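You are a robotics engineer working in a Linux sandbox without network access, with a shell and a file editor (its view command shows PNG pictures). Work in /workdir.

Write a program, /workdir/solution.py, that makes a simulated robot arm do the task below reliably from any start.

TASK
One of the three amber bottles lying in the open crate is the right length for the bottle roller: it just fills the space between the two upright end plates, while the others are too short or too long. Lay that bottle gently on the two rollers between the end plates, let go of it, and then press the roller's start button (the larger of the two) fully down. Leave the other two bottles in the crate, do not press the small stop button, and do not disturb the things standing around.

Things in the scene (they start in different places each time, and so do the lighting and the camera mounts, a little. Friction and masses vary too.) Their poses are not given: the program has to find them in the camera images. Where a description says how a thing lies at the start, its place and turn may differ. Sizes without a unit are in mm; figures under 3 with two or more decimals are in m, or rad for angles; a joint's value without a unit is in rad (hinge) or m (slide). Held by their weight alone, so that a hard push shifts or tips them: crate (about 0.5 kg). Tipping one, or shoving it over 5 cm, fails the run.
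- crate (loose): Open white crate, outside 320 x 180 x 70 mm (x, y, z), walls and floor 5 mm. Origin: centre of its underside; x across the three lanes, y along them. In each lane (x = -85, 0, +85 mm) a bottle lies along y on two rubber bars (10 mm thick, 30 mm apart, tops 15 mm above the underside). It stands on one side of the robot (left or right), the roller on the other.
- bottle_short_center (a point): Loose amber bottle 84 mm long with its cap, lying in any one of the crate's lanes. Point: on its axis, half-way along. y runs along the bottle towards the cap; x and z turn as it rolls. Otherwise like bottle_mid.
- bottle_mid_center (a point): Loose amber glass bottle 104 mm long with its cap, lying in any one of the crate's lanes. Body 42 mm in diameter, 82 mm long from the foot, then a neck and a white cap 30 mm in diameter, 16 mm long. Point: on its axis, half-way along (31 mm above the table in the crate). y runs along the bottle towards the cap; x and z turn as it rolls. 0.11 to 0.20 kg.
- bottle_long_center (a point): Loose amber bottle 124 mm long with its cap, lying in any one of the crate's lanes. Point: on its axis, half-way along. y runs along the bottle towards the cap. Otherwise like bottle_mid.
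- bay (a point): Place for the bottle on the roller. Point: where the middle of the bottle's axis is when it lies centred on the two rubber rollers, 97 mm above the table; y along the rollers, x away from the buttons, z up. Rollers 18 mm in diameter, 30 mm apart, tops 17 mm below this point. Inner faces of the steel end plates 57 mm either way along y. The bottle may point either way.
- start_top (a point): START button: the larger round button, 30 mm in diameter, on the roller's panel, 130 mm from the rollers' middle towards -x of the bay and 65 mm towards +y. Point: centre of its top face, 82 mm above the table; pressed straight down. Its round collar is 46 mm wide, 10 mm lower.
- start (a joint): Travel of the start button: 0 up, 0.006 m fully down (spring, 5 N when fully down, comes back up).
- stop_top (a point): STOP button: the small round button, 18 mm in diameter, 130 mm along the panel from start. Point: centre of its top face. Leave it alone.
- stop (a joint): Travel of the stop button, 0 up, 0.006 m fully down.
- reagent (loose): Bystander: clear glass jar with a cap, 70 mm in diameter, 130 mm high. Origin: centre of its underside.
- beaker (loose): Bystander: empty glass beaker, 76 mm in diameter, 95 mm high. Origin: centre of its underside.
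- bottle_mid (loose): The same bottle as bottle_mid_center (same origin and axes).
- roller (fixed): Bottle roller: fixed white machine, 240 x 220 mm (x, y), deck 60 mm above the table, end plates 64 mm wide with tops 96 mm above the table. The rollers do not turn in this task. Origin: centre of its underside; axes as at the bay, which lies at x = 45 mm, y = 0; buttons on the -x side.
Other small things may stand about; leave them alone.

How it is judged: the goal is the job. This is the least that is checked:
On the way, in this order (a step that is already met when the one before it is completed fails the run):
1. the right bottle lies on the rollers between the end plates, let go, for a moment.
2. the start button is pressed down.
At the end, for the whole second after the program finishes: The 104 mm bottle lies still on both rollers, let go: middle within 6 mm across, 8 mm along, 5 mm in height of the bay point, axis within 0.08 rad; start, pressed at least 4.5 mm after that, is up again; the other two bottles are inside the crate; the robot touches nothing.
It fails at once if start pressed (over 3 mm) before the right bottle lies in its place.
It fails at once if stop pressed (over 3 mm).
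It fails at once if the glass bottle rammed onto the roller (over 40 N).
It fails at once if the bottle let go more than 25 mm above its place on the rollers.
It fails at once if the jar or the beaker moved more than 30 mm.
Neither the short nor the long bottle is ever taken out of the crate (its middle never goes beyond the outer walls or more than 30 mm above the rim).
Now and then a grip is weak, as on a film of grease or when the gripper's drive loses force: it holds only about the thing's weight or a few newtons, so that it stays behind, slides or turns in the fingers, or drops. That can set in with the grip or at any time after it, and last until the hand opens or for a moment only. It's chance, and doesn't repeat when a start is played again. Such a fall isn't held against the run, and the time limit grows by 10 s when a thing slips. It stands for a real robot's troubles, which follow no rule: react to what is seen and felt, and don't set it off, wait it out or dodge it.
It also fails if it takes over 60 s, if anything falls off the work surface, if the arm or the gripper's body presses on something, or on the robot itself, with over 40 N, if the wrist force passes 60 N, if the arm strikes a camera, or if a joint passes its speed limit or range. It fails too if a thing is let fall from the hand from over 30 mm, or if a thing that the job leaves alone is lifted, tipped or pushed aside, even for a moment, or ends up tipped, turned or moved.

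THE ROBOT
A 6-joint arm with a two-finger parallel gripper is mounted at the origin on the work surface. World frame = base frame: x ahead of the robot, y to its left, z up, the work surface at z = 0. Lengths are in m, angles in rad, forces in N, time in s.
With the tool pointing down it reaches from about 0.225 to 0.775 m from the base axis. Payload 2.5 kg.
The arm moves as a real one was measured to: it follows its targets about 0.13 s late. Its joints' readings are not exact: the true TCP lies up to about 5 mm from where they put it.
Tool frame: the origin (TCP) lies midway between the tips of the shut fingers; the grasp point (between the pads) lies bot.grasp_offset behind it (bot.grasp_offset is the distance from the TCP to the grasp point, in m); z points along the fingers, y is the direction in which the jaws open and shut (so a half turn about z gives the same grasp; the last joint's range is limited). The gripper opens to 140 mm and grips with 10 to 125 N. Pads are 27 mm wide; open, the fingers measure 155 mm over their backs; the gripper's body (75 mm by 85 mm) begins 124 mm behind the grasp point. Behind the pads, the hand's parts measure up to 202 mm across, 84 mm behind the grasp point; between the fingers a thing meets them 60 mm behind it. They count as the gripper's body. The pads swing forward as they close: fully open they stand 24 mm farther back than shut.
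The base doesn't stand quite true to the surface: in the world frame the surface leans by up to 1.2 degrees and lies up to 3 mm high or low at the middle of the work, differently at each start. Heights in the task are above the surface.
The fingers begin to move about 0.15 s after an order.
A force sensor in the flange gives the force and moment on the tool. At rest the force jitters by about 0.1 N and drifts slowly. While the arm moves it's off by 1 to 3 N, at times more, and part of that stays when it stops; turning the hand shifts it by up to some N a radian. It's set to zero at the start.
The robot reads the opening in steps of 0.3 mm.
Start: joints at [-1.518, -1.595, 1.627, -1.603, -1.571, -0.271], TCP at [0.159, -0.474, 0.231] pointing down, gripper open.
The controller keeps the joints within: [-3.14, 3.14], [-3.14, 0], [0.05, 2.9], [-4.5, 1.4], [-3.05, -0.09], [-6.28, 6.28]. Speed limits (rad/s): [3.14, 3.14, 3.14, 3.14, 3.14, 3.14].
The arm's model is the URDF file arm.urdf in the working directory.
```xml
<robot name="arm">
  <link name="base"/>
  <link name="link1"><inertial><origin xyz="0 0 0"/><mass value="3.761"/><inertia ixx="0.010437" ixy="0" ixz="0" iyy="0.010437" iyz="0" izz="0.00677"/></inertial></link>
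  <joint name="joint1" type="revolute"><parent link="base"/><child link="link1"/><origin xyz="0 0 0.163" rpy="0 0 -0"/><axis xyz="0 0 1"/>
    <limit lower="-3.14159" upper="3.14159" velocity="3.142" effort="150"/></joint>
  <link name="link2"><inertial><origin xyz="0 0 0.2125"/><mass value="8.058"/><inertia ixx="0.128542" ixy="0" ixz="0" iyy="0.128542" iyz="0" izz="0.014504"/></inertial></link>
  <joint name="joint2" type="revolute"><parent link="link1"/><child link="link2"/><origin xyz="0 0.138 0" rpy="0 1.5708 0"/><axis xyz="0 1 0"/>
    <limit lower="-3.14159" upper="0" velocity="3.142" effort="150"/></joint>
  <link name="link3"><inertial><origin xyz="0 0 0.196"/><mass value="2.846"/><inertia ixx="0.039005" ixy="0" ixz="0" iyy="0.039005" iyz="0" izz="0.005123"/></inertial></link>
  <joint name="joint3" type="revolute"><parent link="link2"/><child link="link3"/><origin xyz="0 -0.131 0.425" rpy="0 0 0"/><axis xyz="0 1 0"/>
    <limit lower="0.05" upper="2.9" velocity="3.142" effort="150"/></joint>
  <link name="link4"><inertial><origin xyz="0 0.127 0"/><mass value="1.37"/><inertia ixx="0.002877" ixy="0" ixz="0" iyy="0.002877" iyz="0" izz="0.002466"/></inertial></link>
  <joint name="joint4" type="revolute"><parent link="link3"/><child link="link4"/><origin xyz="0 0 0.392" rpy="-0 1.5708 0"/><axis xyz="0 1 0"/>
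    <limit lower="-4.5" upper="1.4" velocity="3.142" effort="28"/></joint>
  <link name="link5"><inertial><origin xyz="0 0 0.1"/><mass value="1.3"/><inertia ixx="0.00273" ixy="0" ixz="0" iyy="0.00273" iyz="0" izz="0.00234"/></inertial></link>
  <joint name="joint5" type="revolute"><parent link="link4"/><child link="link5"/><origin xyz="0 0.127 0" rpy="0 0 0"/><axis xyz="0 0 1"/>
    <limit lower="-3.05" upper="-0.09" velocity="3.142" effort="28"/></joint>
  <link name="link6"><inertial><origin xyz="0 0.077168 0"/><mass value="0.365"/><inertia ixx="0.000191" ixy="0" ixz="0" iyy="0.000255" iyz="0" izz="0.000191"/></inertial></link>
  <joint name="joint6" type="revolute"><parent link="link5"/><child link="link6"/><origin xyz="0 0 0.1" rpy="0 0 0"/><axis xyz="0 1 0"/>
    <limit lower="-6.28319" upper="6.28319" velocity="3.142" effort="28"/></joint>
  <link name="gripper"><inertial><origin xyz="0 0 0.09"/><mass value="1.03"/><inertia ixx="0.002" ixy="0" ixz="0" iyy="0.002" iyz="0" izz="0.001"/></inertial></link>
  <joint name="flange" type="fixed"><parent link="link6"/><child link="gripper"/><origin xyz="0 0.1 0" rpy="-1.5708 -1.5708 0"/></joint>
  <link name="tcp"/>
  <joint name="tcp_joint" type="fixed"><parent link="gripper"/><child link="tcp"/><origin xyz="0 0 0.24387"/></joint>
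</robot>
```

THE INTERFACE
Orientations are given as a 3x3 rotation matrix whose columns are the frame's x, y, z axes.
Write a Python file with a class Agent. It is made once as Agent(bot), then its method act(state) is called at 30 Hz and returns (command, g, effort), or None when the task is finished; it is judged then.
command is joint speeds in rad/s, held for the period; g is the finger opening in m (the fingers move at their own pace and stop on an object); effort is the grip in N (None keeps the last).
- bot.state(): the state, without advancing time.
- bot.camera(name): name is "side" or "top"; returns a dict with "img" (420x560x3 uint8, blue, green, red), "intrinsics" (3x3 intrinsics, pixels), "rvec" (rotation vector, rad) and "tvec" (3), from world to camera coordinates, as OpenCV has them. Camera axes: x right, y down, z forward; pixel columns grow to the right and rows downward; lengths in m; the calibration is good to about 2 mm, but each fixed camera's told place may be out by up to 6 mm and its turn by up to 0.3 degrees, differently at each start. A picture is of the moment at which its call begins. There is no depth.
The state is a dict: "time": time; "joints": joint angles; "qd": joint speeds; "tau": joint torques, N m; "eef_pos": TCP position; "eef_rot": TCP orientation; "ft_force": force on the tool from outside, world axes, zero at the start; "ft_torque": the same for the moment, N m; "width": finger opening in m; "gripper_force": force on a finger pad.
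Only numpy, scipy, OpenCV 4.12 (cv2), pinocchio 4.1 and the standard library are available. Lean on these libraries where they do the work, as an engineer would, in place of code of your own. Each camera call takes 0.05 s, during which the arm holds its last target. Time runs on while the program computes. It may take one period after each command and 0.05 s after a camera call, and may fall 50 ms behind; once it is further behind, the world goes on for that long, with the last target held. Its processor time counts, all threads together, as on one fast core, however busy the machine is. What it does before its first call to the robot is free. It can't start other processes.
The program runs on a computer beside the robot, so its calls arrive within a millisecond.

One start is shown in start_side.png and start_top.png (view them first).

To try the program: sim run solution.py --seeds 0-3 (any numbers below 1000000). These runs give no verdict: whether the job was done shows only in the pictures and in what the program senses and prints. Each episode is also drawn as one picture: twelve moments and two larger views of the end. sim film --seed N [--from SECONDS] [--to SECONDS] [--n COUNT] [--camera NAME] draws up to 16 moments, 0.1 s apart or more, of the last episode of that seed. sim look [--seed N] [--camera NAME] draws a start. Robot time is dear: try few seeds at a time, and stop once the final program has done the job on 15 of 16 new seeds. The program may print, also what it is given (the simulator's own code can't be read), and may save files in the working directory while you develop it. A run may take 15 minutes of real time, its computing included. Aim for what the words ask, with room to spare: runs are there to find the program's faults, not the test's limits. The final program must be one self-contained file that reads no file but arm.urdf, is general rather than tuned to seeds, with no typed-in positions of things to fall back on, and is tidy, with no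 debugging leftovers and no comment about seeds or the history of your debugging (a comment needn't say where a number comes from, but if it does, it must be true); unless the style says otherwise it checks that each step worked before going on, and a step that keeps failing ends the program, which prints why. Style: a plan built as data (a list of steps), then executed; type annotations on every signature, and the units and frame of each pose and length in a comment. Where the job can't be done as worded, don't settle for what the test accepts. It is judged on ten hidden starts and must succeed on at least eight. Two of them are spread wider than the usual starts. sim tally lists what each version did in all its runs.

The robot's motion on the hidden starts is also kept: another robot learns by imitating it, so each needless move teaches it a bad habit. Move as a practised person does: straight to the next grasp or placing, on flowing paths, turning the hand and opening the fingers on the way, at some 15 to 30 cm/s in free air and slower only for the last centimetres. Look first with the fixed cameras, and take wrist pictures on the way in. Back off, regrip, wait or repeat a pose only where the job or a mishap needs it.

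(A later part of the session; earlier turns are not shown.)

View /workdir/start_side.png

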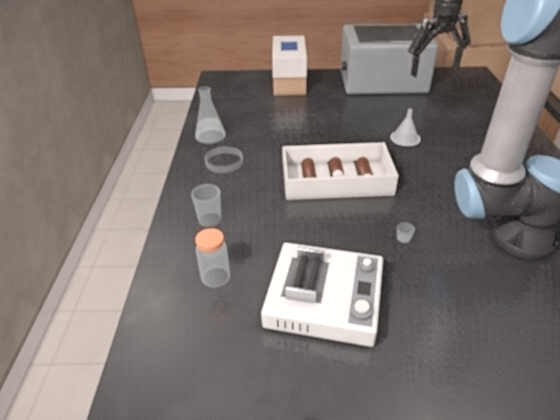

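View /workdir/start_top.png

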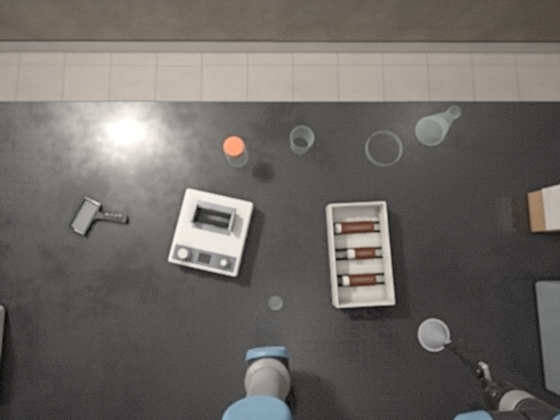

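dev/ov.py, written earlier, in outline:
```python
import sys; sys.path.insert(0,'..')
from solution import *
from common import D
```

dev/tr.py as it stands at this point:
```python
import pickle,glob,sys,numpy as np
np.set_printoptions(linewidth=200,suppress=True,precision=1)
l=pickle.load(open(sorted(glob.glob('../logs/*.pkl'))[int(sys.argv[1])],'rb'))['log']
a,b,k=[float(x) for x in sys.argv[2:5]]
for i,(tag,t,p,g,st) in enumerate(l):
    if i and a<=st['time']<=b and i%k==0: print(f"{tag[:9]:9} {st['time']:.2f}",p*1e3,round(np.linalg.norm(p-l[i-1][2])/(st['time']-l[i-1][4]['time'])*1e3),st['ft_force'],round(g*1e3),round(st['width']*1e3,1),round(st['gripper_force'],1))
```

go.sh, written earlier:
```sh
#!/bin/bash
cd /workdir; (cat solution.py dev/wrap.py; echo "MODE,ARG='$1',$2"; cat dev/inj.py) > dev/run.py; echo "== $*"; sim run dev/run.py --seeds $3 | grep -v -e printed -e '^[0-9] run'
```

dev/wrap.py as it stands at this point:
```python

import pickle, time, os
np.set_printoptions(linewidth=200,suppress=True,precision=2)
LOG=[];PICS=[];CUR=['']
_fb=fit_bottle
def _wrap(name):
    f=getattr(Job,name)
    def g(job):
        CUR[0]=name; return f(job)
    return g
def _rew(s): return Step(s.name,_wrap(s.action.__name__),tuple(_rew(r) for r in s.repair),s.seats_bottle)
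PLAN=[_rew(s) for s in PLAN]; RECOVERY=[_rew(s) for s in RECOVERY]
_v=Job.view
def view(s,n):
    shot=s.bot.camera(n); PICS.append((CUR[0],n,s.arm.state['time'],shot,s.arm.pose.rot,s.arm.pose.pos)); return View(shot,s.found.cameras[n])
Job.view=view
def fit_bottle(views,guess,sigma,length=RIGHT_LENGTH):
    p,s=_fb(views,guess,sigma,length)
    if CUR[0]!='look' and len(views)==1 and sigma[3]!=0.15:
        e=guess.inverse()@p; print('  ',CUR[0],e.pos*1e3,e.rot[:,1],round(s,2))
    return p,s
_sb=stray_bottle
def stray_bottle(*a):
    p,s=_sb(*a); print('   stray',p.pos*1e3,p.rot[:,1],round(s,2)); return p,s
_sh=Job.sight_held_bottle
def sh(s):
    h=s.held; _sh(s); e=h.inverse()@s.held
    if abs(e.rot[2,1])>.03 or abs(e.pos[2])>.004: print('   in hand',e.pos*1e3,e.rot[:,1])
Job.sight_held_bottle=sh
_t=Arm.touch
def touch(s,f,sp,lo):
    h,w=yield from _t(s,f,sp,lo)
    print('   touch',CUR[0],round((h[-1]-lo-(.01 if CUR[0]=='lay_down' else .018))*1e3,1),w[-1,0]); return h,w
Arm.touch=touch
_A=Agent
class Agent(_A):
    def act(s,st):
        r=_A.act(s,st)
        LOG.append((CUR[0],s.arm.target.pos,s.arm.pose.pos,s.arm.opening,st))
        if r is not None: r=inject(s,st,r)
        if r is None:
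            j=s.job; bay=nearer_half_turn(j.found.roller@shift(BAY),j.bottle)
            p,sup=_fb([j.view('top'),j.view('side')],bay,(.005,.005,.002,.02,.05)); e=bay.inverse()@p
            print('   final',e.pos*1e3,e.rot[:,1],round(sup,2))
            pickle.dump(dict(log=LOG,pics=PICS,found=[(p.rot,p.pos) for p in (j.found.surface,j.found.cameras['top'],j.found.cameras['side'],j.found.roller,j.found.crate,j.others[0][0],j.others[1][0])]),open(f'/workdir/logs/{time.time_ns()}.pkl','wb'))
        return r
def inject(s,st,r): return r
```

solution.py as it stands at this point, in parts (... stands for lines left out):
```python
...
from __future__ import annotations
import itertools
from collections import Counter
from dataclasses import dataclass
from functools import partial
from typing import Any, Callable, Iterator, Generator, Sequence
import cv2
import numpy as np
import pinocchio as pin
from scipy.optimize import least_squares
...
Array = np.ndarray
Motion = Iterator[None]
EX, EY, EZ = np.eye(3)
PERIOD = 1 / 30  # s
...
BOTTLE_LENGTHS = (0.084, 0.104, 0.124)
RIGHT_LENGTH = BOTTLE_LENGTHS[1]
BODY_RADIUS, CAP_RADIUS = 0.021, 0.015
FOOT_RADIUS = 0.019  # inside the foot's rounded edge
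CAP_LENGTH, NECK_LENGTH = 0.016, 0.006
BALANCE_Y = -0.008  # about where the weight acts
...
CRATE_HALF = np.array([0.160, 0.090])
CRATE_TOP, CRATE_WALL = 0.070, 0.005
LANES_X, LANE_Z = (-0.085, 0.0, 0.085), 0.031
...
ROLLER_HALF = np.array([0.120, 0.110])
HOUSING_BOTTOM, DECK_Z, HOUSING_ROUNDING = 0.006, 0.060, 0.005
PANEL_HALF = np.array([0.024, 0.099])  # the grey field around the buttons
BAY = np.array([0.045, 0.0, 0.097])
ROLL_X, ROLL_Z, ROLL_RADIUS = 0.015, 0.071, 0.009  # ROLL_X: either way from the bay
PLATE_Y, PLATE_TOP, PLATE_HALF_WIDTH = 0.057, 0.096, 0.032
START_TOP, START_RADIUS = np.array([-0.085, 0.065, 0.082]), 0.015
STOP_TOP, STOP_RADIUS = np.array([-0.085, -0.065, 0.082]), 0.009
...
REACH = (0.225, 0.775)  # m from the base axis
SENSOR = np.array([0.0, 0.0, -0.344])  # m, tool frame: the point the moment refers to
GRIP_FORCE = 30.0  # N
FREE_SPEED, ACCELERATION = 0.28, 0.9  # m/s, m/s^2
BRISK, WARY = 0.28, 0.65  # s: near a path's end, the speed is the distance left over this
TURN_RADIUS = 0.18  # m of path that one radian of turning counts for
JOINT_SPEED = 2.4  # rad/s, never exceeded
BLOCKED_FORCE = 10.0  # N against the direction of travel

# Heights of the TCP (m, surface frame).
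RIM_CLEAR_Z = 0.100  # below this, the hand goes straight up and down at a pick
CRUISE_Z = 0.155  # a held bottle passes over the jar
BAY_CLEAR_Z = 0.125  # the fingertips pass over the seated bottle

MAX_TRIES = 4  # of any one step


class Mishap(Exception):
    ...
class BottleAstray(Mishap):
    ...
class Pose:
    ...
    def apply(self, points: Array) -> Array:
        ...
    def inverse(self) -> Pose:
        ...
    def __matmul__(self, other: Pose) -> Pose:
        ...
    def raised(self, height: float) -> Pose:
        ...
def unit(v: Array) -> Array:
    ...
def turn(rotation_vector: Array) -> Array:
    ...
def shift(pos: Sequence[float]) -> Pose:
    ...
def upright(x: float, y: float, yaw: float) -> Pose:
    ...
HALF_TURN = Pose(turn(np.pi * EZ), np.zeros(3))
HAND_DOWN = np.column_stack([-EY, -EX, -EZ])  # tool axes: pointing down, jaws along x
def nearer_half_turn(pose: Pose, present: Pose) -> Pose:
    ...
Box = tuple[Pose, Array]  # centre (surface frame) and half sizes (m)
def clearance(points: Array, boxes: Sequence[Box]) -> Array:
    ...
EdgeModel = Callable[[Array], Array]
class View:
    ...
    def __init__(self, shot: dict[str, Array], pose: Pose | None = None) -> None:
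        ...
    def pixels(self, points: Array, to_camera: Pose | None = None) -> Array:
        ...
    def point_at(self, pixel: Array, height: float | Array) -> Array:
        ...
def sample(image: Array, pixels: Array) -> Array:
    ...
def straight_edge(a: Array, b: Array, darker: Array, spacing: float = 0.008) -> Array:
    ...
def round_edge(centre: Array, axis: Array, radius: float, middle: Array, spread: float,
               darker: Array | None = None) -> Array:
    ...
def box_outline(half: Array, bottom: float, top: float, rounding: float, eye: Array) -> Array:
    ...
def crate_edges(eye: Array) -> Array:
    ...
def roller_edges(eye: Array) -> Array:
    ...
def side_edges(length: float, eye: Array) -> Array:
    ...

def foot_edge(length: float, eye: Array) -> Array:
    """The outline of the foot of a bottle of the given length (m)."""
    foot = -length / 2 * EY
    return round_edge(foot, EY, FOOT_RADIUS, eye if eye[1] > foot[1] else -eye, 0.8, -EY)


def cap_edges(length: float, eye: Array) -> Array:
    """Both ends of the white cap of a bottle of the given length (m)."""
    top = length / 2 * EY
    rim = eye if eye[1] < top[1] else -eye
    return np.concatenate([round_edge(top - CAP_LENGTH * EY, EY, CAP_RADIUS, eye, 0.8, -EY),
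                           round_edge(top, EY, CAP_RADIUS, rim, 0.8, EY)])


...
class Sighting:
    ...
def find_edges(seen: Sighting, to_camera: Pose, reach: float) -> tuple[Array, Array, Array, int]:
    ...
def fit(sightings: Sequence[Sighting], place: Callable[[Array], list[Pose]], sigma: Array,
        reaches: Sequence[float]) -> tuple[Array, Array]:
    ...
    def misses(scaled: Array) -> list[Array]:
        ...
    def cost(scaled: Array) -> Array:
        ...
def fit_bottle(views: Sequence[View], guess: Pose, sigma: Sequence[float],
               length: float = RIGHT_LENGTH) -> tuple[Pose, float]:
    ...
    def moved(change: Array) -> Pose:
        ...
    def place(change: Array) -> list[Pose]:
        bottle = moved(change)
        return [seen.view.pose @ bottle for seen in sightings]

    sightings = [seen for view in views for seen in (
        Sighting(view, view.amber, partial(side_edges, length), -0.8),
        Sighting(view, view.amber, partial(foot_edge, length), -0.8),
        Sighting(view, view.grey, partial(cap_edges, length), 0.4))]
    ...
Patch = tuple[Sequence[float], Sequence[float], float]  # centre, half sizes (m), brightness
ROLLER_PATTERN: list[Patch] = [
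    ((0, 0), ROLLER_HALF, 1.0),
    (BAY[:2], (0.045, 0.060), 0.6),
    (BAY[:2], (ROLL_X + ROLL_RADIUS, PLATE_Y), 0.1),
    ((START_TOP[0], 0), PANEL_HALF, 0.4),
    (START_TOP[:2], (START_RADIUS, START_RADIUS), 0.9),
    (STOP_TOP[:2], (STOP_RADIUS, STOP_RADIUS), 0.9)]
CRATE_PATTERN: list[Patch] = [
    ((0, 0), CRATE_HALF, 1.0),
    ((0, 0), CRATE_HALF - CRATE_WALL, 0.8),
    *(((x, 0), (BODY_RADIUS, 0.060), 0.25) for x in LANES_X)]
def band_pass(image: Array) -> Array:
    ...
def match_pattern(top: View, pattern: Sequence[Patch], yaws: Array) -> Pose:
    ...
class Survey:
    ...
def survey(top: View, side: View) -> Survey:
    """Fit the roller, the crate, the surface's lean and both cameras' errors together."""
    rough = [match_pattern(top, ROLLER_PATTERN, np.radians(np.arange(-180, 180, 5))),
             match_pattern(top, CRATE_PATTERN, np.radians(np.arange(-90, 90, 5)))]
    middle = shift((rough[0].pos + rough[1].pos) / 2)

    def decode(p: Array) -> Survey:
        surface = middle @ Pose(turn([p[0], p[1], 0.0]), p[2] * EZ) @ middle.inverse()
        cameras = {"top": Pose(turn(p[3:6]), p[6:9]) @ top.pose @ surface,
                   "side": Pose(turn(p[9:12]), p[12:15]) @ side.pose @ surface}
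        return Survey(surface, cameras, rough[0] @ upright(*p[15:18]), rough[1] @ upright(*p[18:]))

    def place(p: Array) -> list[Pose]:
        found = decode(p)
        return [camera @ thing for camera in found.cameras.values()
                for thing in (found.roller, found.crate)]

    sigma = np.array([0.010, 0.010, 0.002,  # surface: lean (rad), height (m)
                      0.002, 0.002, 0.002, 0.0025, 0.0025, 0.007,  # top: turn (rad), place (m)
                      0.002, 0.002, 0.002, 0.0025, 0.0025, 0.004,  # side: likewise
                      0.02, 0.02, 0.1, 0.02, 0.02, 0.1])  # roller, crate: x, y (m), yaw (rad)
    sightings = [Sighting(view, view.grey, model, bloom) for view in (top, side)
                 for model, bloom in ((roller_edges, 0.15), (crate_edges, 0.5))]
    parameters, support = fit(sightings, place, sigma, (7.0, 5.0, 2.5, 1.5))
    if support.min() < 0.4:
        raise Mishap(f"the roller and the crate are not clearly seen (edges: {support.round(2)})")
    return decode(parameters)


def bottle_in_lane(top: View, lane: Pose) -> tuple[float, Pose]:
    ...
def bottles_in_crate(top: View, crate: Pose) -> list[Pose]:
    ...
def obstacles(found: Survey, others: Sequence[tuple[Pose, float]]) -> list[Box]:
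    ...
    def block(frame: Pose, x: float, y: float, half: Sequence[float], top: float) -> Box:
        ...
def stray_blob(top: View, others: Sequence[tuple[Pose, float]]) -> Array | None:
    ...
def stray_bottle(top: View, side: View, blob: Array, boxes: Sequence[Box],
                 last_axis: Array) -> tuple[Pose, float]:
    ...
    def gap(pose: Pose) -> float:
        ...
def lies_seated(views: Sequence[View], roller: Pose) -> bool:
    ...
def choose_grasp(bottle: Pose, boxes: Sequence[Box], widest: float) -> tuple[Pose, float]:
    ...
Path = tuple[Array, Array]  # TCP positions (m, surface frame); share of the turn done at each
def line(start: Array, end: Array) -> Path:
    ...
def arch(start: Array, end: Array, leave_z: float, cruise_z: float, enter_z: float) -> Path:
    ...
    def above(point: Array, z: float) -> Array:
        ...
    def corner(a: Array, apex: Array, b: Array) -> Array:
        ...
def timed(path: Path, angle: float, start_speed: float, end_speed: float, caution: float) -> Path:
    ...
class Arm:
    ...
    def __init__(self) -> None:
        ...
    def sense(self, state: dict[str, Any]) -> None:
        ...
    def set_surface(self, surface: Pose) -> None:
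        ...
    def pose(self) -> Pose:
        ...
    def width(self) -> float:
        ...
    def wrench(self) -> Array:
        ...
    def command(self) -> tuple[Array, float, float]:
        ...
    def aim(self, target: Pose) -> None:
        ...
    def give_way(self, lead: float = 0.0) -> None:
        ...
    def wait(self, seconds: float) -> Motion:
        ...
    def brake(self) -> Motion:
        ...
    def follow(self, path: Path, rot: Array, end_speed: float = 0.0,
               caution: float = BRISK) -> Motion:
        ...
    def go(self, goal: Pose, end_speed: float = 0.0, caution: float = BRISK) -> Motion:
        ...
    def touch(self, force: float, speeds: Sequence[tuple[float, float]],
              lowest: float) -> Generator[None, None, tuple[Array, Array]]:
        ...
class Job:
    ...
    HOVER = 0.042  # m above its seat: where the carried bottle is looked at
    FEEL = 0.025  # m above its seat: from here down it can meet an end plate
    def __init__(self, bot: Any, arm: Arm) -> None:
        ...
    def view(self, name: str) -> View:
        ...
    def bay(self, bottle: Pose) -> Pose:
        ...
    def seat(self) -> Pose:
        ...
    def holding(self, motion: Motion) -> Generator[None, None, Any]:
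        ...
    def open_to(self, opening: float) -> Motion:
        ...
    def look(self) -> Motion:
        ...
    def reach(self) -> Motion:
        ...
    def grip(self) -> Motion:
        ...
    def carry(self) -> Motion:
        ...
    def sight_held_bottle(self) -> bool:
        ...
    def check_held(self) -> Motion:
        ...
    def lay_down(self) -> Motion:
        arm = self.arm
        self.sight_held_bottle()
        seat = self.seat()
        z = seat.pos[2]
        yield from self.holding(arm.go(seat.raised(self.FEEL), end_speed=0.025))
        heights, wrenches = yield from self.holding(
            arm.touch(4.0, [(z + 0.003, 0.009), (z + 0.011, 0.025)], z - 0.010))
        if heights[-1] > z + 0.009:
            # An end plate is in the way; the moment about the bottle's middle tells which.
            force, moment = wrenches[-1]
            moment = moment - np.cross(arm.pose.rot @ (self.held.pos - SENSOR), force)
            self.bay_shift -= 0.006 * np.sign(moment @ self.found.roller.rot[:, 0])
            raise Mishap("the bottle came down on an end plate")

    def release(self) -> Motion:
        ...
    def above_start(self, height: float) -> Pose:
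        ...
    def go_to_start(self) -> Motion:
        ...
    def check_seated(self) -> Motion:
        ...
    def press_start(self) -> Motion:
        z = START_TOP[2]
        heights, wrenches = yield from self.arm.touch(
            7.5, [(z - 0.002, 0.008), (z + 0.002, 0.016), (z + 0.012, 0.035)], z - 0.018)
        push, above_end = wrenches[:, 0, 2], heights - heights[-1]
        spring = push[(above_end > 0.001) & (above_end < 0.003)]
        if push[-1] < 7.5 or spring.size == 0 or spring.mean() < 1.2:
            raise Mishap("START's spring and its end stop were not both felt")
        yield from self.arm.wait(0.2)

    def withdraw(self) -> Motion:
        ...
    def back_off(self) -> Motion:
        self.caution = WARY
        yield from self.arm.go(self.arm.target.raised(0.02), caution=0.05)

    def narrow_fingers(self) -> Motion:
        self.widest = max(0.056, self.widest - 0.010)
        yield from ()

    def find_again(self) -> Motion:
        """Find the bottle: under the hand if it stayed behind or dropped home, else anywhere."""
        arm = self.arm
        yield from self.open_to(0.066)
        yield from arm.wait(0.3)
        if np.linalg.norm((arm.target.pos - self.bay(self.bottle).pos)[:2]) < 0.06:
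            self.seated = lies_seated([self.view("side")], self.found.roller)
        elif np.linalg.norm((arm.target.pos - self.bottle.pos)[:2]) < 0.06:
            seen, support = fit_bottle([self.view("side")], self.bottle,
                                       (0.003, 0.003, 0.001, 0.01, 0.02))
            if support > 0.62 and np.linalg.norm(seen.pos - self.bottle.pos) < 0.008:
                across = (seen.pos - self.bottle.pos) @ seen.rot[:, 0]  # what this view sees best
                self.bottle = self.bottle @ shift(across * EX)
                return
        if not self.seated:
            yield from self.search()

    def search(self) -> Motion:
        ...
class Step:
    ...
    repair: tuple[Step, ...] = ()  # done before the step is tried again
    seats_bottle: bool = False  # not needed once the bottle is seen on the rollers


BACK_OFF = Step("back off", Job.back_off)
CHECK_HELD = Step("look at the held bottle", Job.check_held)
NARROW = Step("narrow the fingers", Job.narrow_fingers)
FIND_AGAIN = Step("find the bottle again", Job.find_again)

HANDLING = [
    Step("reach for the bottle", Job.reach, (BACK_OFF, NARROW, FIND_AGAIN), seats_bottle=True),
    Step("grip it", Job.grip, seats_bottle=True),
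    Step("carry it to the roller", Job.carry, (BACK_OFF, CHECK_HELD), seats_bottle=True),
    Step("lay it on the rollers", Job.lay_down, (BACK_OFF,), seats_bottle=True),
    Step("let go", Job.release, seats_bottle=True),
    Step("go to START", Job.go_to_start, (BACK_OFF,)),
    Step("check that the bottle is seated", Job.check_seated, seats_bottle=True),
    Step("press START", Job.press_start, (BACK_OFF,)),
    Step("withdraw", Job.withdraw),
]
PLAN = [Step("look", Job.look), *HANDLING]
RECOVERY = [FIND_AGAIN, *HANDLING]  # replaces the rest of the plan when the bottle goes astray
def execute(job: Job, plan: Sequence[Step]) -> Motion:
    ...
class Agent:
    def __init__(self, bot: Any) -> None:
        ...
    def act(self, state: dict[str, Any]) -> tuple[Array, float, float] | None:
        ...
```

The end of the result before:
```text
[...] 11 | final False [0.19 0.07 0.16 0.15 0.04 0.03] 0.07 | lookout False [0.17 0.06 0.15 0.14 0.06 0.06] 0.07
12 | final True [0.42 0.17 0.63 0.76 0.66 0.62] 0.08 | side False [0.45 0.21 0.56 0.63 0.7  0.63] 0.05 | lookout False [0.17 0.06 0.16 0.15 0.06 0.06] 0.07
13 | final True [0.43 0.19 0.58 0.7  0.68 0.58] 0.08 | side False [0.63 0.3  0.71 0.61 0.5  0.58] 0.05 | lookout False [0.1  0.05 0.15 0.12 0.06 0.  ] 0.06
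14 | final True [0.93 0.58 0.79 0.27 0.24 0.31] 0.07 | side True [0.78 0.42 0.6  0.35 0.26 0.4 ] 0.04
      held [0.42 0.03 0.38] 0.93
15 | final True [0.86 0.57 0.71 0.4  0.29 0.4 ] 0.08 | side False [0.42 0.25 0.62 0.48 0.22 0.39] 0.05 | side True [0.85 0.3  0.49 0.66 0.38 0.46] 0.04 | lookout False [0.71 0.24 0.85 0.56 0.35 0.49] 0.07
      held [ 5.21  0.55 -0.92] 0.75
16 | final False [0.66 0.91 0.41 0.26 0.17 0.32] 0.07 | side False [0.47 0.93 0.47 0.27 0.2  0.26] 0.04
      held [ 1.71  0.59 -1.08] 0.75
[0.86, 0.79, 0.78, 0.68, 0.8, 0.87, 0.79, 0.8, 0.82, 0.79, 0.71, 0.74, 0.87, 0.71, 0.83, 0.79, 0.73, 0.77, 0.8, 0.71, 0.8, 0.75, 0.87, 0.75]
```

```bash
cd /workdir; python3 - <<'E'
s=open('solution.py').read()
def rep(a,b):
    global s
    assert s.count(a)==1,a
    s=s.replace(a,b)
rep("if support.min() < 0.4:","if support[:2].min() < 0.45 or support[2:].min() < 0.25:  # from the side, things overlap")
rep("            7.5, [(z","            PRESS_FORCE, [(z")
rep("push[-1] < 7.5","push[-1] < PRESS_FORCE")
rep("arm.touch(4.0,","arm.touch(SEAT_FORCE,")
rep("BLOCKED_FORCE = 10.0  # N against the direction of travel\n","BLOCKED_FORCE = 10.0  # N against the direction of travel\nSEAT_FORCE = 4.0  # N: the bottle has touched down\nPRESS_FORCE = 8.0  # N: more than START's spring can give, so its end stop is reached\n")
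open('solution.py','w').write(s)
w=open('dev/wrap.py').read().replace("sigma[3]!=0.15","sigma[3]==0.01")
w=w.replace("_sh=Job","""_ls=lies_seated
def lies_seated(v,r):
    global fit_bottle
    keep=fit_bottle; R=[]
    def f(*a):
        x=_fb(*a); R.append(x[1]); return x
    fit_bottle=f; ok=_ls(v,r); fit_bottle=keep; print('   seated',ok,np.array(R)); return ok
_sh=Job""").replace("h=s.held; _sh(s);","h=s.held; r=_sh(s);").replace("e.rot[:,1])\nJob.sight","e.rot[:,1])\n    return r\nJob.sight")
open('dev/wrap.py','w').write(w)
E
dev/go.sh lean -0.009 20; dev/go.sh drop 0.8 17; dev/go.sh none 0 100-107; sim tally | tail -4
```

```text
== lean -0.009 20
seed 20: ran (23.52 s, 0.74 s of it while the program computed)
  peaks (forces smoothed over 0.04 s; joint_speed as a share of its limit): {'wrist_N': 13.92, 'joint_speed': 0.26}
       lay_down [ 1.89  0.58 -0.8 ] [-0.  1. -0.] 0.67
       in hand [ 1.81 -0.35 -1.  ] [-0.    1.   -0.03]
       touch lay_down 21.4 [-0.48  0.58  4.71]
       seated False [0.67 0.83 0.36 0.29 0.19 0.25]
    8.9 s, check that the bottle is seated: the bottle does not lie on the rollers
       seated False [0.67 0.85 0.4  0.32 0.17 0.32]
       stray [582.83 194.85 103.24] [-0.28  0.92 -0.27] 0.87
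       lay_down [ 0.74 -0.1   1.37] [-0.    1.   -0.01] 0.75
       touch lay_down 1.2 [-2.    1.17  6.08]
       seated True [0.89 0.46 0.78 0.34 0.18 0.33]
       touch press_start -4.1 [-2.38 -0.73  9.1 ]
    Done: the bottle lies on the rollers and START has been pressed.
       final [-0.75 -1.48 -1.52] [-0.01  1.   -0.  ] 0.85
seed 20 drawn, picture: /workdir/pics/film_47_20.png
== drop 0.8 17
seed 17: ran (29.23 s, 0.8 s of it while the program computed)
  peaks (forces smoothed over 0.04 s; joint_speed as a share of its limit): {'wrist_N': 43.88, 'joint_speed': 0.42}
    7.5 s, carry it to the roller: the hand ran into something
       check_held [-0.83 -0.    0.38] [-0.  1.  0.] 0.02
       in hand [ -0.27   8.49 -18.06] [0.   0.52 0.86]
       lay_down [ 6.41 -1.03  2.57] [-0.  1.  0.] 0.18
       touch lay_down -8.6 [-0.26  0.76  3.3 ]
       seated False [0.71 0.8  0.41 0.25 0.28 0.26]
    14.8 s, check that the bottle is seated: the bottle does not lie on the rollers
       seated False [0.71 0.86 0.37 0.25 0.31 0.24]
       stray [ 571.32 -213.48  104.3 ] [-0.01  0.96 -0.29] 0.83
       lay_down [-1.31  0.5  -1.02] [ 0.01  1.   -0.  ] 0.94
       touch lay_down 1.4 [-3.71  2.16  9.2 ]
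       seated True [0.94 0.77 0.73 0.27 0.35 0.49]
       touch press_start -5.1 [-3.69  3.08 13.59]
    Done: the bottle lies on the rollers and START has been pressed.
       final [-0.52 -1.71 -0.22] [ 0.    1.   -0.03] 0.98
seed 17 drawn, picture: /workdir/pics/film_48_17.png
== none 0 100-107
seed 100: ran (14.27 s, 0.35 s of it while the program computed)
  peaks (forces smoothed over 0.04 s; joint_speed as a share of its limit): {'wrist_N': 17.51, 'joint_speed': 0.35}
       lay_down [ 0.17  0.54 -1.31] [ 0.    1.   -0.01] 0.77
       touch lay_down 0.0 [-1.37  1.5   4.3 ]
       seated True [0.93 0.68 0.63 0.27 0.24 0.48]
       touch press_start -3.4 [-4.46  2.65 13.29]
    Done: the bottle lies on the rollers and START has been pressed.
       final [ 0.59 -1.12 -0.54] [-0.    1.   -0.03] 0.96
seed 101: ran (13.14 s, 0.42 s of it while the program computed)
  peaks (forces smoothed over 0.04 s; joint_speed as a share of its limit): {'wrist_N': 13.9, 'joint_speed': 0.25}
       lay_down [-0.13  0.96 -1.69] [-0.  1. -0.] 0.67
       in hand [ 0.12  0.77 -5.38] [ 0.    0.99 -0.1 ]
       touch lay_down 5.1 [-0.78  1.02  4.73]
       seated True [0.95 0.72 0.86 0.27 0.29 0.3 ]
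       touch press_start -4.0 [-3.45 -0.92  9.43]
    Done: the bottle lies on the rollers and START has been pressed.
       final [-1.1  -0.82 -0.31] [-0.    1.   -0.01] 0.96
seed 102: ran (17.41 s, 0.62 s of it while the program computed)
  peaks (forces smoothed over 0.04 s; joint_speed as a share of its limit): {'wrist_N': 17.35, 'joint_speed': 0.31}
       lay_down [ 5.06  1.08 -3.99] [-0.  1. -0.] 0.62
       in hand [ 6.44 -1.81  6.86] [0.   0.97 0.23]
       touch lay_down 19.0 [-1.09 -0.14  7.06]
    8.3 s, lay it on the rollers: the bottle came down on an end plate
       lay_down [-0.61  0.37 -1.54] [0. 1. 0.] 0.69
       in hand [ -0.87  -0.05 -12.83] [-0.    0.96 -0.27]
       touch lay_down 20.5 [-0.61  0.75  4.98]
    9.8 s, lay it on the rollers: the bottle came down on an end plate
       lay_down [0.47 0.13 0.11] [-0.    1.   -0.01] 0.85
       touch lay_down 1.1 [-0.09  1.13  4.2 ]
       seated True [0.93 0.67 0.53 0.3  0.2  0.31]
       touch press_start -6.4 [-4.2   2.75 13.2 ]
    Done: the bottle lies on the rollers and START has been pressed.
       final [ 0.09 -3.74 -1.51] [-0.02  1.   -0.02] 0.9
seed 103: ran (13.81 s, 0.33 s of it while the program computed)
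  peaks (forces smoothed over 0.04 s; joint_speed as a share of its limit): {'wrist_N': 14.89, 'joint_speed': 0.24}
       lay_down [-1.39  0.68 -1.2 ] [ 0.  1. -0.] 0.87
       touch lay_down -0.1 [-3.06  0.19  8.18]
       seated True [0.88 0.51 0.8  0.28 0.27 0.34]
       touch press_start -8.0 [-3.78 -0.76 10.86]
    Done: the bottle lies on the rollers and START has been pressed.
       final [-0.11 -1.47 -2.45] [-0.01  1.   -0.01] 0.84
seed 104: ran (14.8 s, 0.32 s of it while the program computed)
  peaks (forces smoothed over 0.04 s; joint_speed as a share of its limit): {'wrist_N': 14.77, 'joint_speed': 0.37}
       lay_down [-1.03  0.9  -2.26] [ 0.    1.   -0.01] 0.74
       touch lay_down -1.7 [-0.02  0.73  4.98]
       seated True [0.95 0.67 0.7  0.25 0.25 0.55]
       touch press_start -5.4 [-2.75  1.61  9.89]
    Done: the bottle lies on the rollers and START has been pressed.
       final [-1.36  1.02 -0.69] [ 0.01  1.   -0.01] 0.89
seed 105: ran (14.95 s, 0.33 s of it while the program computed)
  peaks (forces smoothed over 0.04 s; joint_speed as a share of its limit): {'wrist_N': 14.86, 'joint_speed': 0.3}
       lay_down [ 2.79  0.45 -1.06] [ 0.    1.   -0.01] 0.97
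       touch lay_down -0.2 [-1.71  1.71  6.15]
       seated True [0.87 0.55 0.72 0.23 0.23 0.5 ]
       touch press_start -2.2 [-3.06  1.35  9.93]
    Done: the bottle lies on the rollers and START has been pressed.
       final [ 0.16 -0.39 -0.86] [ 0.01  1.   -0.01] 0.88
seed 106: ran (13.26 s, 0.31 s of it while the program computed)
  peaks (forces smoothed over 0.04 s; joint_speed as a share of its limit): {'wrist_N': 14.22, 'joint_speed': 0.28}
       lay_down [ 1.84  1.42 -2.93] [-0.  1. -0.] 0.91
       touch lay_down -0.7 [ 0.32 -0.02  4.47]
       seated True [0.84 0.56 0.8  0.31 0.33 0.47]
       touch press_start -3.4 [-3.84 -1.25 10.11]
    Done: the bottle lies on the rollers and START has been pressed.
       final [-0.58 -2.27 -1.18] [ 0.    1.   -0.02] 0.81
seed 107: ran (14.92 s, 0.47 s of it while the program computed)
  peaks (forces smoothed over 0.04 s; joint_speed as a share of its limit): {'wrist_N': 15.08, 'joint_speed': 0.35}
       lay_down [ 0.3   0.39 -1.06] [ 0.  1. -0.] 0.59
       touch lay_down -0.3 [-0.68  0.75  4.34]
       seated True [0.76 0.59 0.58 0.2  0.2  0.43]
       touch press_start -4.3 [-2.93  2.3  10.17]
    Done: the bottle lies on the rollers and START has been pressed.
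       final [-0.94  1.81  0.74] [-0.01  1.   -0.02] 0.76
seed 100 drawn, picture: /workdir/pics/film_56_100.png
seed 101 drawn, picture: /workdir/pics/film_56_101.png
seed 102 drawn, picture: /workdir/pics/film_56_102.png
seed 103 drawn, picture: /workdir/pics/film_56_103.png
seed 104 drawn, picture: /workdir/pics/film_56_104.png
seed 105 drawn, picture: /workdir/pics/film_56_105.png
seed 106 drawn, picture: /workdir/pics/film_56_106.png
seed 107 drawn, picture: /workdir/pics/film_56_107.png
version 16, dev/run.py: 1 runs, on seeds 20; peak wrist force 14 N, highest fall 4 mm, largest shift of a thing to be left alone 0 mm
version 17, dev/run.py: 1 runs, on seeds 17; peak wrist force 44 N, highest fall 31 mm, largest shift of a thing to be left alone 0 mm
version 18, dev/run.py: 8 runs, on seeds 100-107; peak wrist force 18 N, highest fall 0 mm, largest shift of a thing to be left alone 0 mm
The program as it stands hasn't run.
```

```bash
cd /workdir/dev; cat > hv.py <<'E'
from ov import *
import pickle,glob
F=sorted(glob.glob('../logs/*.pkl'))[-8:]; ims=[]
for f in F:
    l=pickle.load(open(f,'rb')); Q=[Pose(*p) for p in l['found']]; p=[p for p in l['pics'] if p[0]=='lay_down'][0]
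    v=View(p[3],Q[2]); hand=Pose(p[4],p[5]); e=hand@Pose(HAND_DOWN,np.array([0,-.008,-.015])).inverse()
    q,su=fit_bottle([v],e,(0.003, 0.002, 0.003, 0.01, 0.01)); print((e.inverse()@q).pos*1e3,su)
    it=[(v.amber,partial(side_edges,.104),q,0),(v.amber,partial(foot_edge,.104),q,0),(v.grey,partial(cap_edges,.104),q,0)]
    a=cv2.cvtColor(np.clip(v.amber+40,0,255).astype(np.uint8),cv2.COLOR_GRAY2BGR)
    ims.append(np.vstack([draw(im,v,it,v.pixels(q.pos),(56,60),8) for im in(p[3]['img'],a)]))
cv2.imwrite('../pics/ov.png',np.vstack([np.hstack(ims[:4]),np.hstack(ims[4:])]))
E
python3 hv.py
```

View /workdir/pics/ov.png

```text
[ 0.11  1.09 -1.92] 0.6666666666666666
[-1.24  0.8  -1.26] 0.8872053872053872
[ 0.48  0.54 -1.18] 0.7710437710437711
[ 5.2   1.15 -4.12] 0.6178451178451179
[-1.66  1.   -2.64] 0.7744107744107743
[ 1.96  1.48 -3.41] 0.9242424242424242
[ 2.85  0.47 -1.17] 0.9848484848484849
[ 0.11  0.4  -0.89] 0.5707070707070707
```

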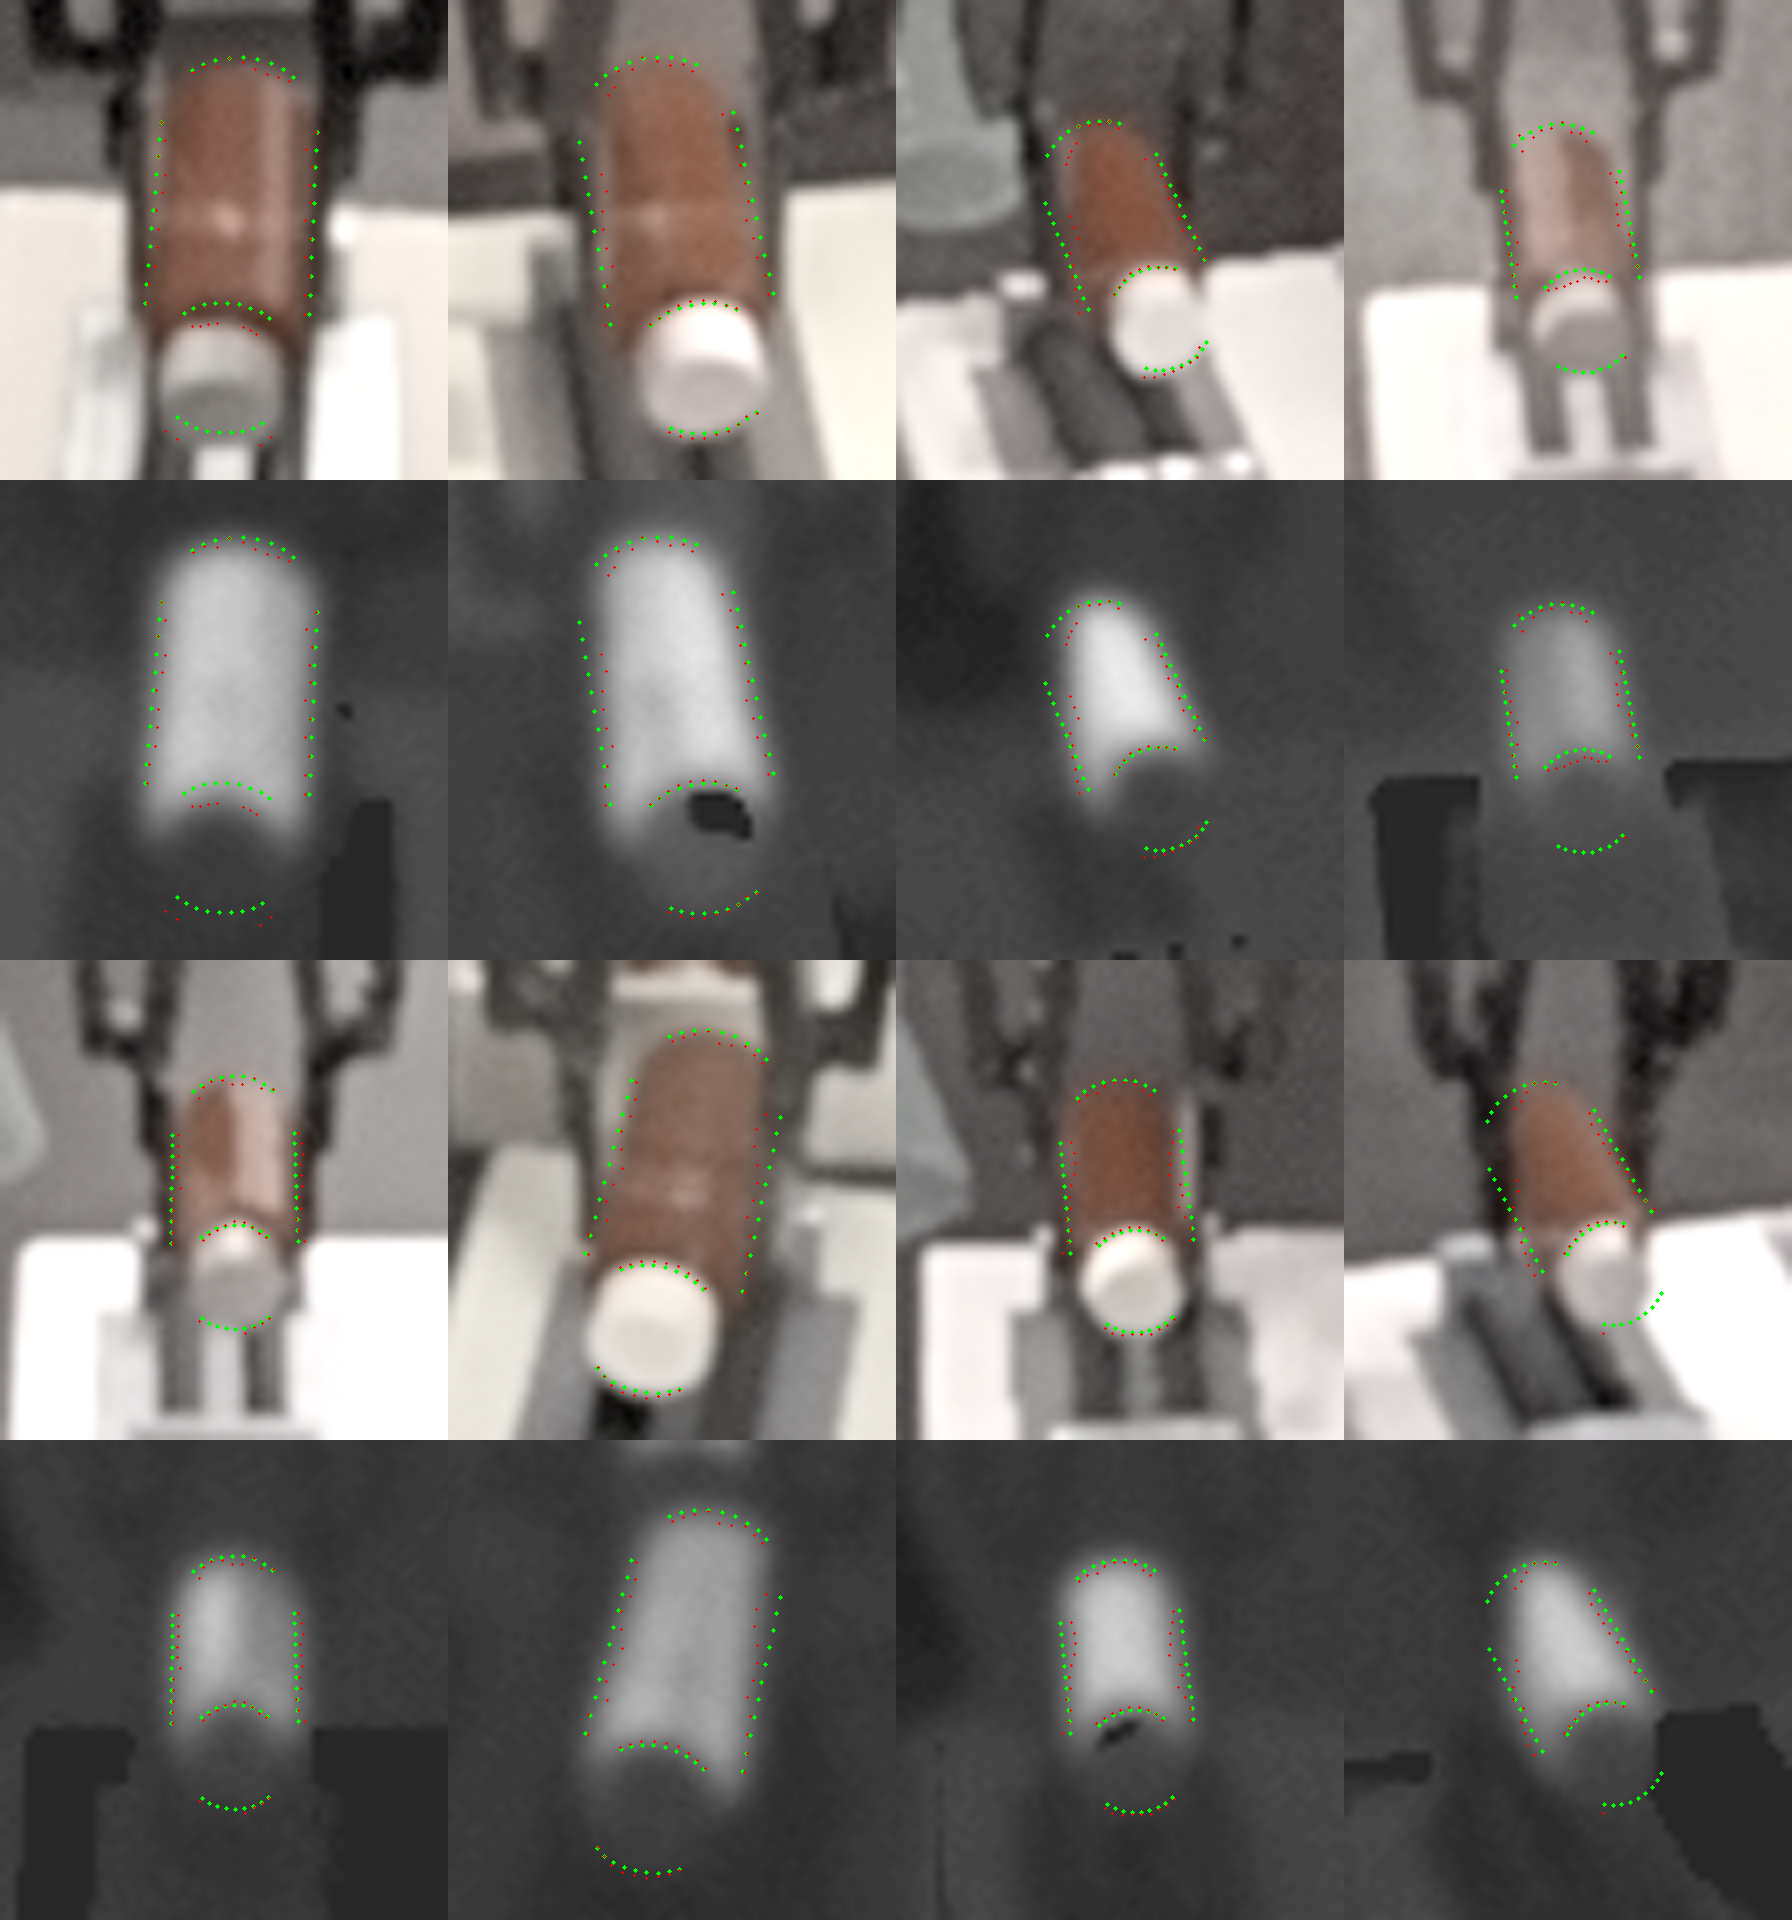

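```bash
cd /workdir; python3 - <<'E'
s=open('solution.py').read()
def rep(a,b):
    global s
    assert s.count(a)==1,a
    s=s.replace(a,b)
rep("def cap_edges",'''def neck_edge(length: float, eye: Array) -> Array:
    """Where the glass of a bottle of the given length (m) ends at the cap."""
    return round_edge((length / 2 - CAP_LENGTH) * EY, EY, CAP_RADIUS, eye, 0.7, EY)


def cap_edges''')
rep("        Sighting(view, view.grey, partial(cap_edges","        Sighting(view, view.amber, partial(neck_edge, length), -0.3),\n        Sighting(view, view.grey, partial(cap_edges")
open('solution.py','w').write(s)
E
cd dev; python3 tr.py -8 3.6 8.6 3 | cut -c1-90; cat > hv2.py <<'E'
from ov import *
import pickle,glob
F=sorted(glob.glob('../logs/*.pkl'))[4:]; N=[]
for k,f in enumerate(F):
    l=pickle.load(open(f,'rb')); P=l['pics']
    if 'found' in l: Q=[Pose(*p) for p in l['found']]; cams={'top':Q[1],'side':Q[2]}; rol=Q[3]
    else:
        d=min(D,key=lambda d:np.linalg.norm(d['side']['tvec']-P[-1][3]['tvec'])); s=survey(View(d['top']),View(d['side'])); cams=s.cameras; rol=s.roller
    p=[p for p in P if p[0]=='lay_down']
    if not p or any(q[0] in('find_again','check_held') and q[2]<p[0][2] for q in P): continue
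    p=p[0]; v=View(p[3],cams['side']); hand=Pose(p[4],p[5]); e=hand@Pose(HAND_DOWN,np.array([0,-.008,-.015])).inverse()
    q,su=fit_bottle([v],e,(0.003, 0.002, 0.003, 0.01, 0.01))
    alt=[]
    for sunk, slope in itertools.product((0.0, 0.012), np.arange(-1.0, 1.1, 0.2)):
        o,sc=fit_bottle([v],(e@Pose(turn(slope*EX),np.zeros(3))).raised(-sunk),(0.004, 0.002, 0.006, 0.1, 0.01)); r=e.inverse()@o; alt.append((round(sc,2),round(r.rot[2,1],2),round(r.pos[2]*1e3,1)))
    row=[]
    for ch,m in((v.amber,foot_edge),(v.amber,neck_edge),(v.grey,cap_edges)):
        Pp,qq,n,_=find_edges(Sighting(v,ch,partial(m,.104),0),v.pose@q,2.5); row.append(np.median(np.sum((qq-v.pixels(Pp,v.pose@q))*n,1)))
    N.append(row); print(k,(e.inverse()@q).pos*1e3,round(su,2),np.array(row),np.array(max(alt)),np.array(max(a for a in alt if abs(a[1])>.12)))
print(np.median(N,0)); N=[]
for d in D:
    s=survey(View(d['top']),View(d['side'])); v=View(d['top'],s.cameras['top']); q=bottles_in_crate(v,s.crate)[1]; row=[]
    for ch,m in((v.amber,foot_edge),(v.amber,neck_edge),(v.grey,cap_edges)):
        Pp,qq,n,_=find_edges(Sighting(v,ch,partial(m,.104),0),v.pose@q,2.5); row.append(np.median(np.sum((qq-v.pixels(Pp,v.pose@q))*n,1)))
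    N.append(row)
print('top',np.median(N,0))
E
python3 hv2.py
```

```text
grip      3.62 [ 588.4 -178.5   17.1] 14 [0.8 0.1 0.6] 70 76.1 0.0
grip      3.72 [ 588.4 -178.5   16.2] 6 [0.8 0.6 0.4] 61 76.1 0.0
grip      3.82 [ 588.4 -178.5   16. ] 1 [0.7 0.5 0.5] 52 68.3 0.0
grip      3.92 [ 588.5 -178.5   15.9] 0 [1.1 0.5 0.7] 43 59.2 0.0
grip      4.02 [ 588.5 -178.5   15.9] 0 [0.9 0.6 0.4] 34 50.2 0.0
grip      4.12 [ 588.2 -178.6   15.9] 9 [-6.3  0.3  6.3] 25 41.4 7.2
grip      4.22 [ 588.4 -178.6   16.1] 0 [-1.3  0.8  4.7] 0 40.4 30.1
carry     4.32 [ 588.4 -178.6   16.2] 2 [-0.3  0.1  1.8] 0 40.4 29.9
carry     4.42 [ 588.2 -178.4   18. ] 34 [ 1.   0.4 -2.3] 0 40.4 29.7
carry     4.52 [ 588.1 -178.3   26.6] 113 [ 0.2  0.8 -3.3] 0 40.4 29.7
carry     4.62 [ 588.2 -178.4   43.7] 201 [ 1.5  0.  -2.7] 0 40.4 29.7
carry     4.72 [ 588.5 -178.5   68.2] 258 [ 0.6  0.3 -1.4] 0 40.4 29.7
carry     4.82 [ 588.9 -178.4   92.5] 228 [ 1.1  0.1 -1.2] 0 40.4 29.7
carry     4.92 [ 589.  -174.5  111.7] 185 [ 1.1 -0.7 -1.1] 0 41.2 15.2
carry     5.02 [ 589.8 -162.9  127. ] 205 [ 0.5 -2.2 -1.3] 0 39.7 37.3
carry     5.12 [ 591.3 -142.2  139. ] 255 [ 1.  -1.  -0.8] 0 39.7 37.3
carry     5.22 [ 593.1 -116.5  146.9] 273 [ 0.4 -0.6 -1.9] 0 39.7 37.3
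carry     5.32 [594.9 -89.2 151.4] 278 [ 1.5  0.1 -0.6] 0 39.7 37.3
carry     5.42 [596.8 -61.4 153.8] 279 [ 1.6 -0.4 -1.4] 0 39.7 37.3
carry     5.52 [598.6 -33.6 154.6] 279 [ 1.3 -0.7 -2.4] 0 39.7 37.3
carry     5.62 [600.5  -5.7 154.8] 279 [ 0.9  0.3 -1.6] 0 39.7 37.3
carry     5.72 [602.4  22.2 154.8] 279 [ 1.4  1.  -1. ] 0 39.7 37.3
carry     5.82 [604.3  50.1 154.4] 279 [ 1.5  0.4 -1.4] 0 39.7 37.3
carry     5.92 [606.2  78.  153.4] 279 [ 1.  -0.2 -0.7] 0 39.7 37.3
carry     6.02 [608.1 105.8 151.2] 276 [ 0.7  0.1 -0.8] 0 39.7 37.3
carry     6.12 [609.6 130.7 147.7] 235 [ 0.9  0.2 -0.9] 0 39.7 37.3
carry     6.22 [610.8 149.5 143. ] 174 [ 0.9  0.9 -1.3] 0 39.7 37.3
carry     6.32 [611.5 162.2 137.6] 122 [ 1.2  1.7 -1. ] 0 39.7 37.3
lay_down  6.42 [611.9 169.6 131.6] 84 [ 1.7  0.2 -1.4] 0 39.7 37.3
lay_down  6.67 [612.2 173.5 123.7] 18 [ 1.2  1.  -0.1] 0 39.7 37.3
lay_down  6.78 [612.2 173.7 120.5] 38 [ 1.4  1.  -0.8] 0 39.7 37.4
lay_down  6.88 [612.1 173.6 116.9] 34 [ 1.3  0.1 -0.7] 0 39.7 37.4
lay_down  6.97 [612.1 173.5 114.1] 25 [ 1.3  0.3 -0.8] 0 39.7 37.4
lay_down  7.08 [612.1 173.5 112. ] 21 [ 1.5  0.2 -0.4] 0 39.7 37.4
lay_down  7.17 [612.1 173.5 109.8] 25 [ 1.   0.4 -0.2] 0 39.7 37.4
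lay_down  7.28 [612.1 173.6 107.3] 25 [ 1.2  0.7 -0.7] 0 39.7 37.4
lay_down  7.38 [612.1 173.6 104.8] 25 [ 0.6  0.8 -0.5] 0 39.7 37.4
lay_down  7.47 [612.1 173.7 102.3] 25 [ 1.1  0.7 -1.1] 0 39.7 37.4
lay_down  7.58 [612.1 173.7  99.8] 25 [ 0.8  0.8 -0.3] 0 39.7 37.4
lay_down  7.67 [612.1 173.7  97.3] 24 [ 1.3  0.9 -0.6] 0 39.7 37.4
lay_down  7.78 [612.1 173.7  95.1] 21 [ 1.2  0.4 -0.3] 0 39.7 37.4
lay_down  7.88 [612.1 173.7  93.2] 18 [ 1.4  0.8 -0.2] 0 39.7 37.4
release   7.97 [612.2 173.8  91.9] 11 [0.2 1.7 4.2] 66 39.7 37.8
release   8.07 [612.3 173.9  91.6] 2 [-1.   1.4  6.4] 66 39.7 38.0
go_to_sta 8.18 [612.2 173.8  91.7] 3 [1.4 0.5 0.9] 66 49.7 0.0
go_to_sta 8.28 [612.1 173.8  91.9] 8 [1.4 0.6 0.3] 66 65.8 0.0
go_to_sta 8.38 [611.9 173.8  95.7] 59 [ 2.2  0.4 -1. ] 66 66.0 0.0
go_to_sta 8.47 [612.  173.7 106.9] 138 [ 1.2  0.6 -0.9] 0 66.0 0.0
go_to_sta 8.57 [612.  174.  121.8] 144 [1.6 0.6 0.7] 0 66.0 0.0
0 [-0.93  0.48 -1.08] 0.89 [-0.92 -0.72  0.25] [ 0.91  0.01 -1.3 ] [  0.71   0.23 -12.5 ]
1 [ 1.21  0.46 -1.08] 0.7 [-0.48  0.73  0.28] [ 0.79 -0.04 -1.4 ] [  0.55   0.16 -10.8 ]
2 [-0.04  0.75 -2.11] 0.94 [-0.37 -0.1   0.11] [ 0.95 -0.03 -1.8 ] [  0.64   0.15 -11.1 ]
3 [ 1.72  1.21 -2.97] 0.9 [-0.26 -0.05  0.1 ] [ 0.93 -0.03 -3.7 ] [ 0.64 -0.26  6.9 ]
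4 [ 5.11  0.22 -1.97] 0.8 [-0.63 -0.26  0.2 ] [ 0.8  -0.01 -2.1 ] [ 0.63  0.18 -7.7 ]
5 [ 0.79  0.92 -1.9 ] 0.83 [-0.46 -0.21 -0.03] [ 0.89 -0.03 -1.9 ] [ 0.63 -0.24  8.  ]
7 [ 0.28  0.86 -2.31] 0.66 [-0.03  1.03  0.17] [ 0.74 -0.05 -2.1 ] [ 0.56 -0.26  7.  ]
8 [-0.12  1.48 -3.08] 0.79 [-1.02 -0.96  0.26] [ 0.83 -0.   -5.6 ] [  0.69   0.13 -10.6 ]
9 [ 0.6  -2.86  6.25] 0.56 [  nan -0.53  0.89] [ 0.85  0.33 -8.6 ] [ 0.85  0.33 -8.6 ]
14 [0.47 0.09 0.38] 0.87 [-0.29 -0.03  0.13] [ 0.89 -0.03  0.5 ] [ 0.55  0.16 -9.8 ]
15 [ 5.3   0.28 -0.8 ] 0.7 [-0.82 -0.67  0.21] [ 0.81  0.03 -0.1 ] [0.59 0.27 7.6 ]
16 [ 1.75  0.6  -0.94] 0.79 [-0.65 -0.47  0.29] [ 0.78 -0.01 -1.1 ] [  0.56   0.18 -11.3 ]
17 [ 2.27  0.61 -0.87] 0.77 [-0.64 -0.71  0.25] [ 0.79 -0.03 -0.7 ] [  0.42   0.2  -12.4 ]
19 [ 0.15  3.48 -6.24] 0.66 [ 1.09 -0.32  0.1 ] [ 0.92 -0.1  -5.4 ] [ 0.6  -0.28  2.4 ]
20 [-1.15  0.82 -1.45] 0.82 [-0.75  0.62  0.33] [ 0.9  -0.03 -2.1 ] [ 0.65 -0.17  3.8 ]
21 [ 0.58  0.61 -1.48] 0.8 [-0.62 -0.13  0.2 ] [ 0.8  -0.04 -1.1 ] [  0.6    0.31 -15.6 ]
22 [ 5.35  1.55 -5.46] 0.68 [-0.22 -0.15 -0.51] [ 0.8  -0.06 -6.8 ] [0.6  0.23 6.7 ]
23 [-1.59  1.16 -3.26] 0.78 [-0.25  0.25  0.02] [ 0.83 -0.03 -4.8 ] [ 0.65 -0.3   8.8 ]
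24 [ 1.93  1.43 -3.11] 0.95 [-0.83 -0.69  0.34] [ 0.94 -0.   -4.  ] [  0.71   0.2  -13.6 ]
25 [ 2.93  0.52 -1.51] 0.81 [-0.47  0.76  0.37] [ 0.92 -0.03 -2.1 ] [ 0.69 -0.26  8.3 ]
26 [ 0.17  0.44 -1.18] 0.67 [-0.07 -0.17  0.47] [ 0.69 -0.03 -0.7 ] [  0.49   0.34 -17.  ]
[  nan -0.17  0.21]
top [-0.96 -0.73  0.41]
numpy/_core/fromnumeric.py:3860: RuntimeWarning: Mean of empty slice.
  return _methods._mean(a, axis=axis, dtype=dtype,
numpy/_core/_methods.py:144: RuntimeWarning: invalid value encountered in scalar divide
  ret = ret.dtype.type(ret / rcount)
```

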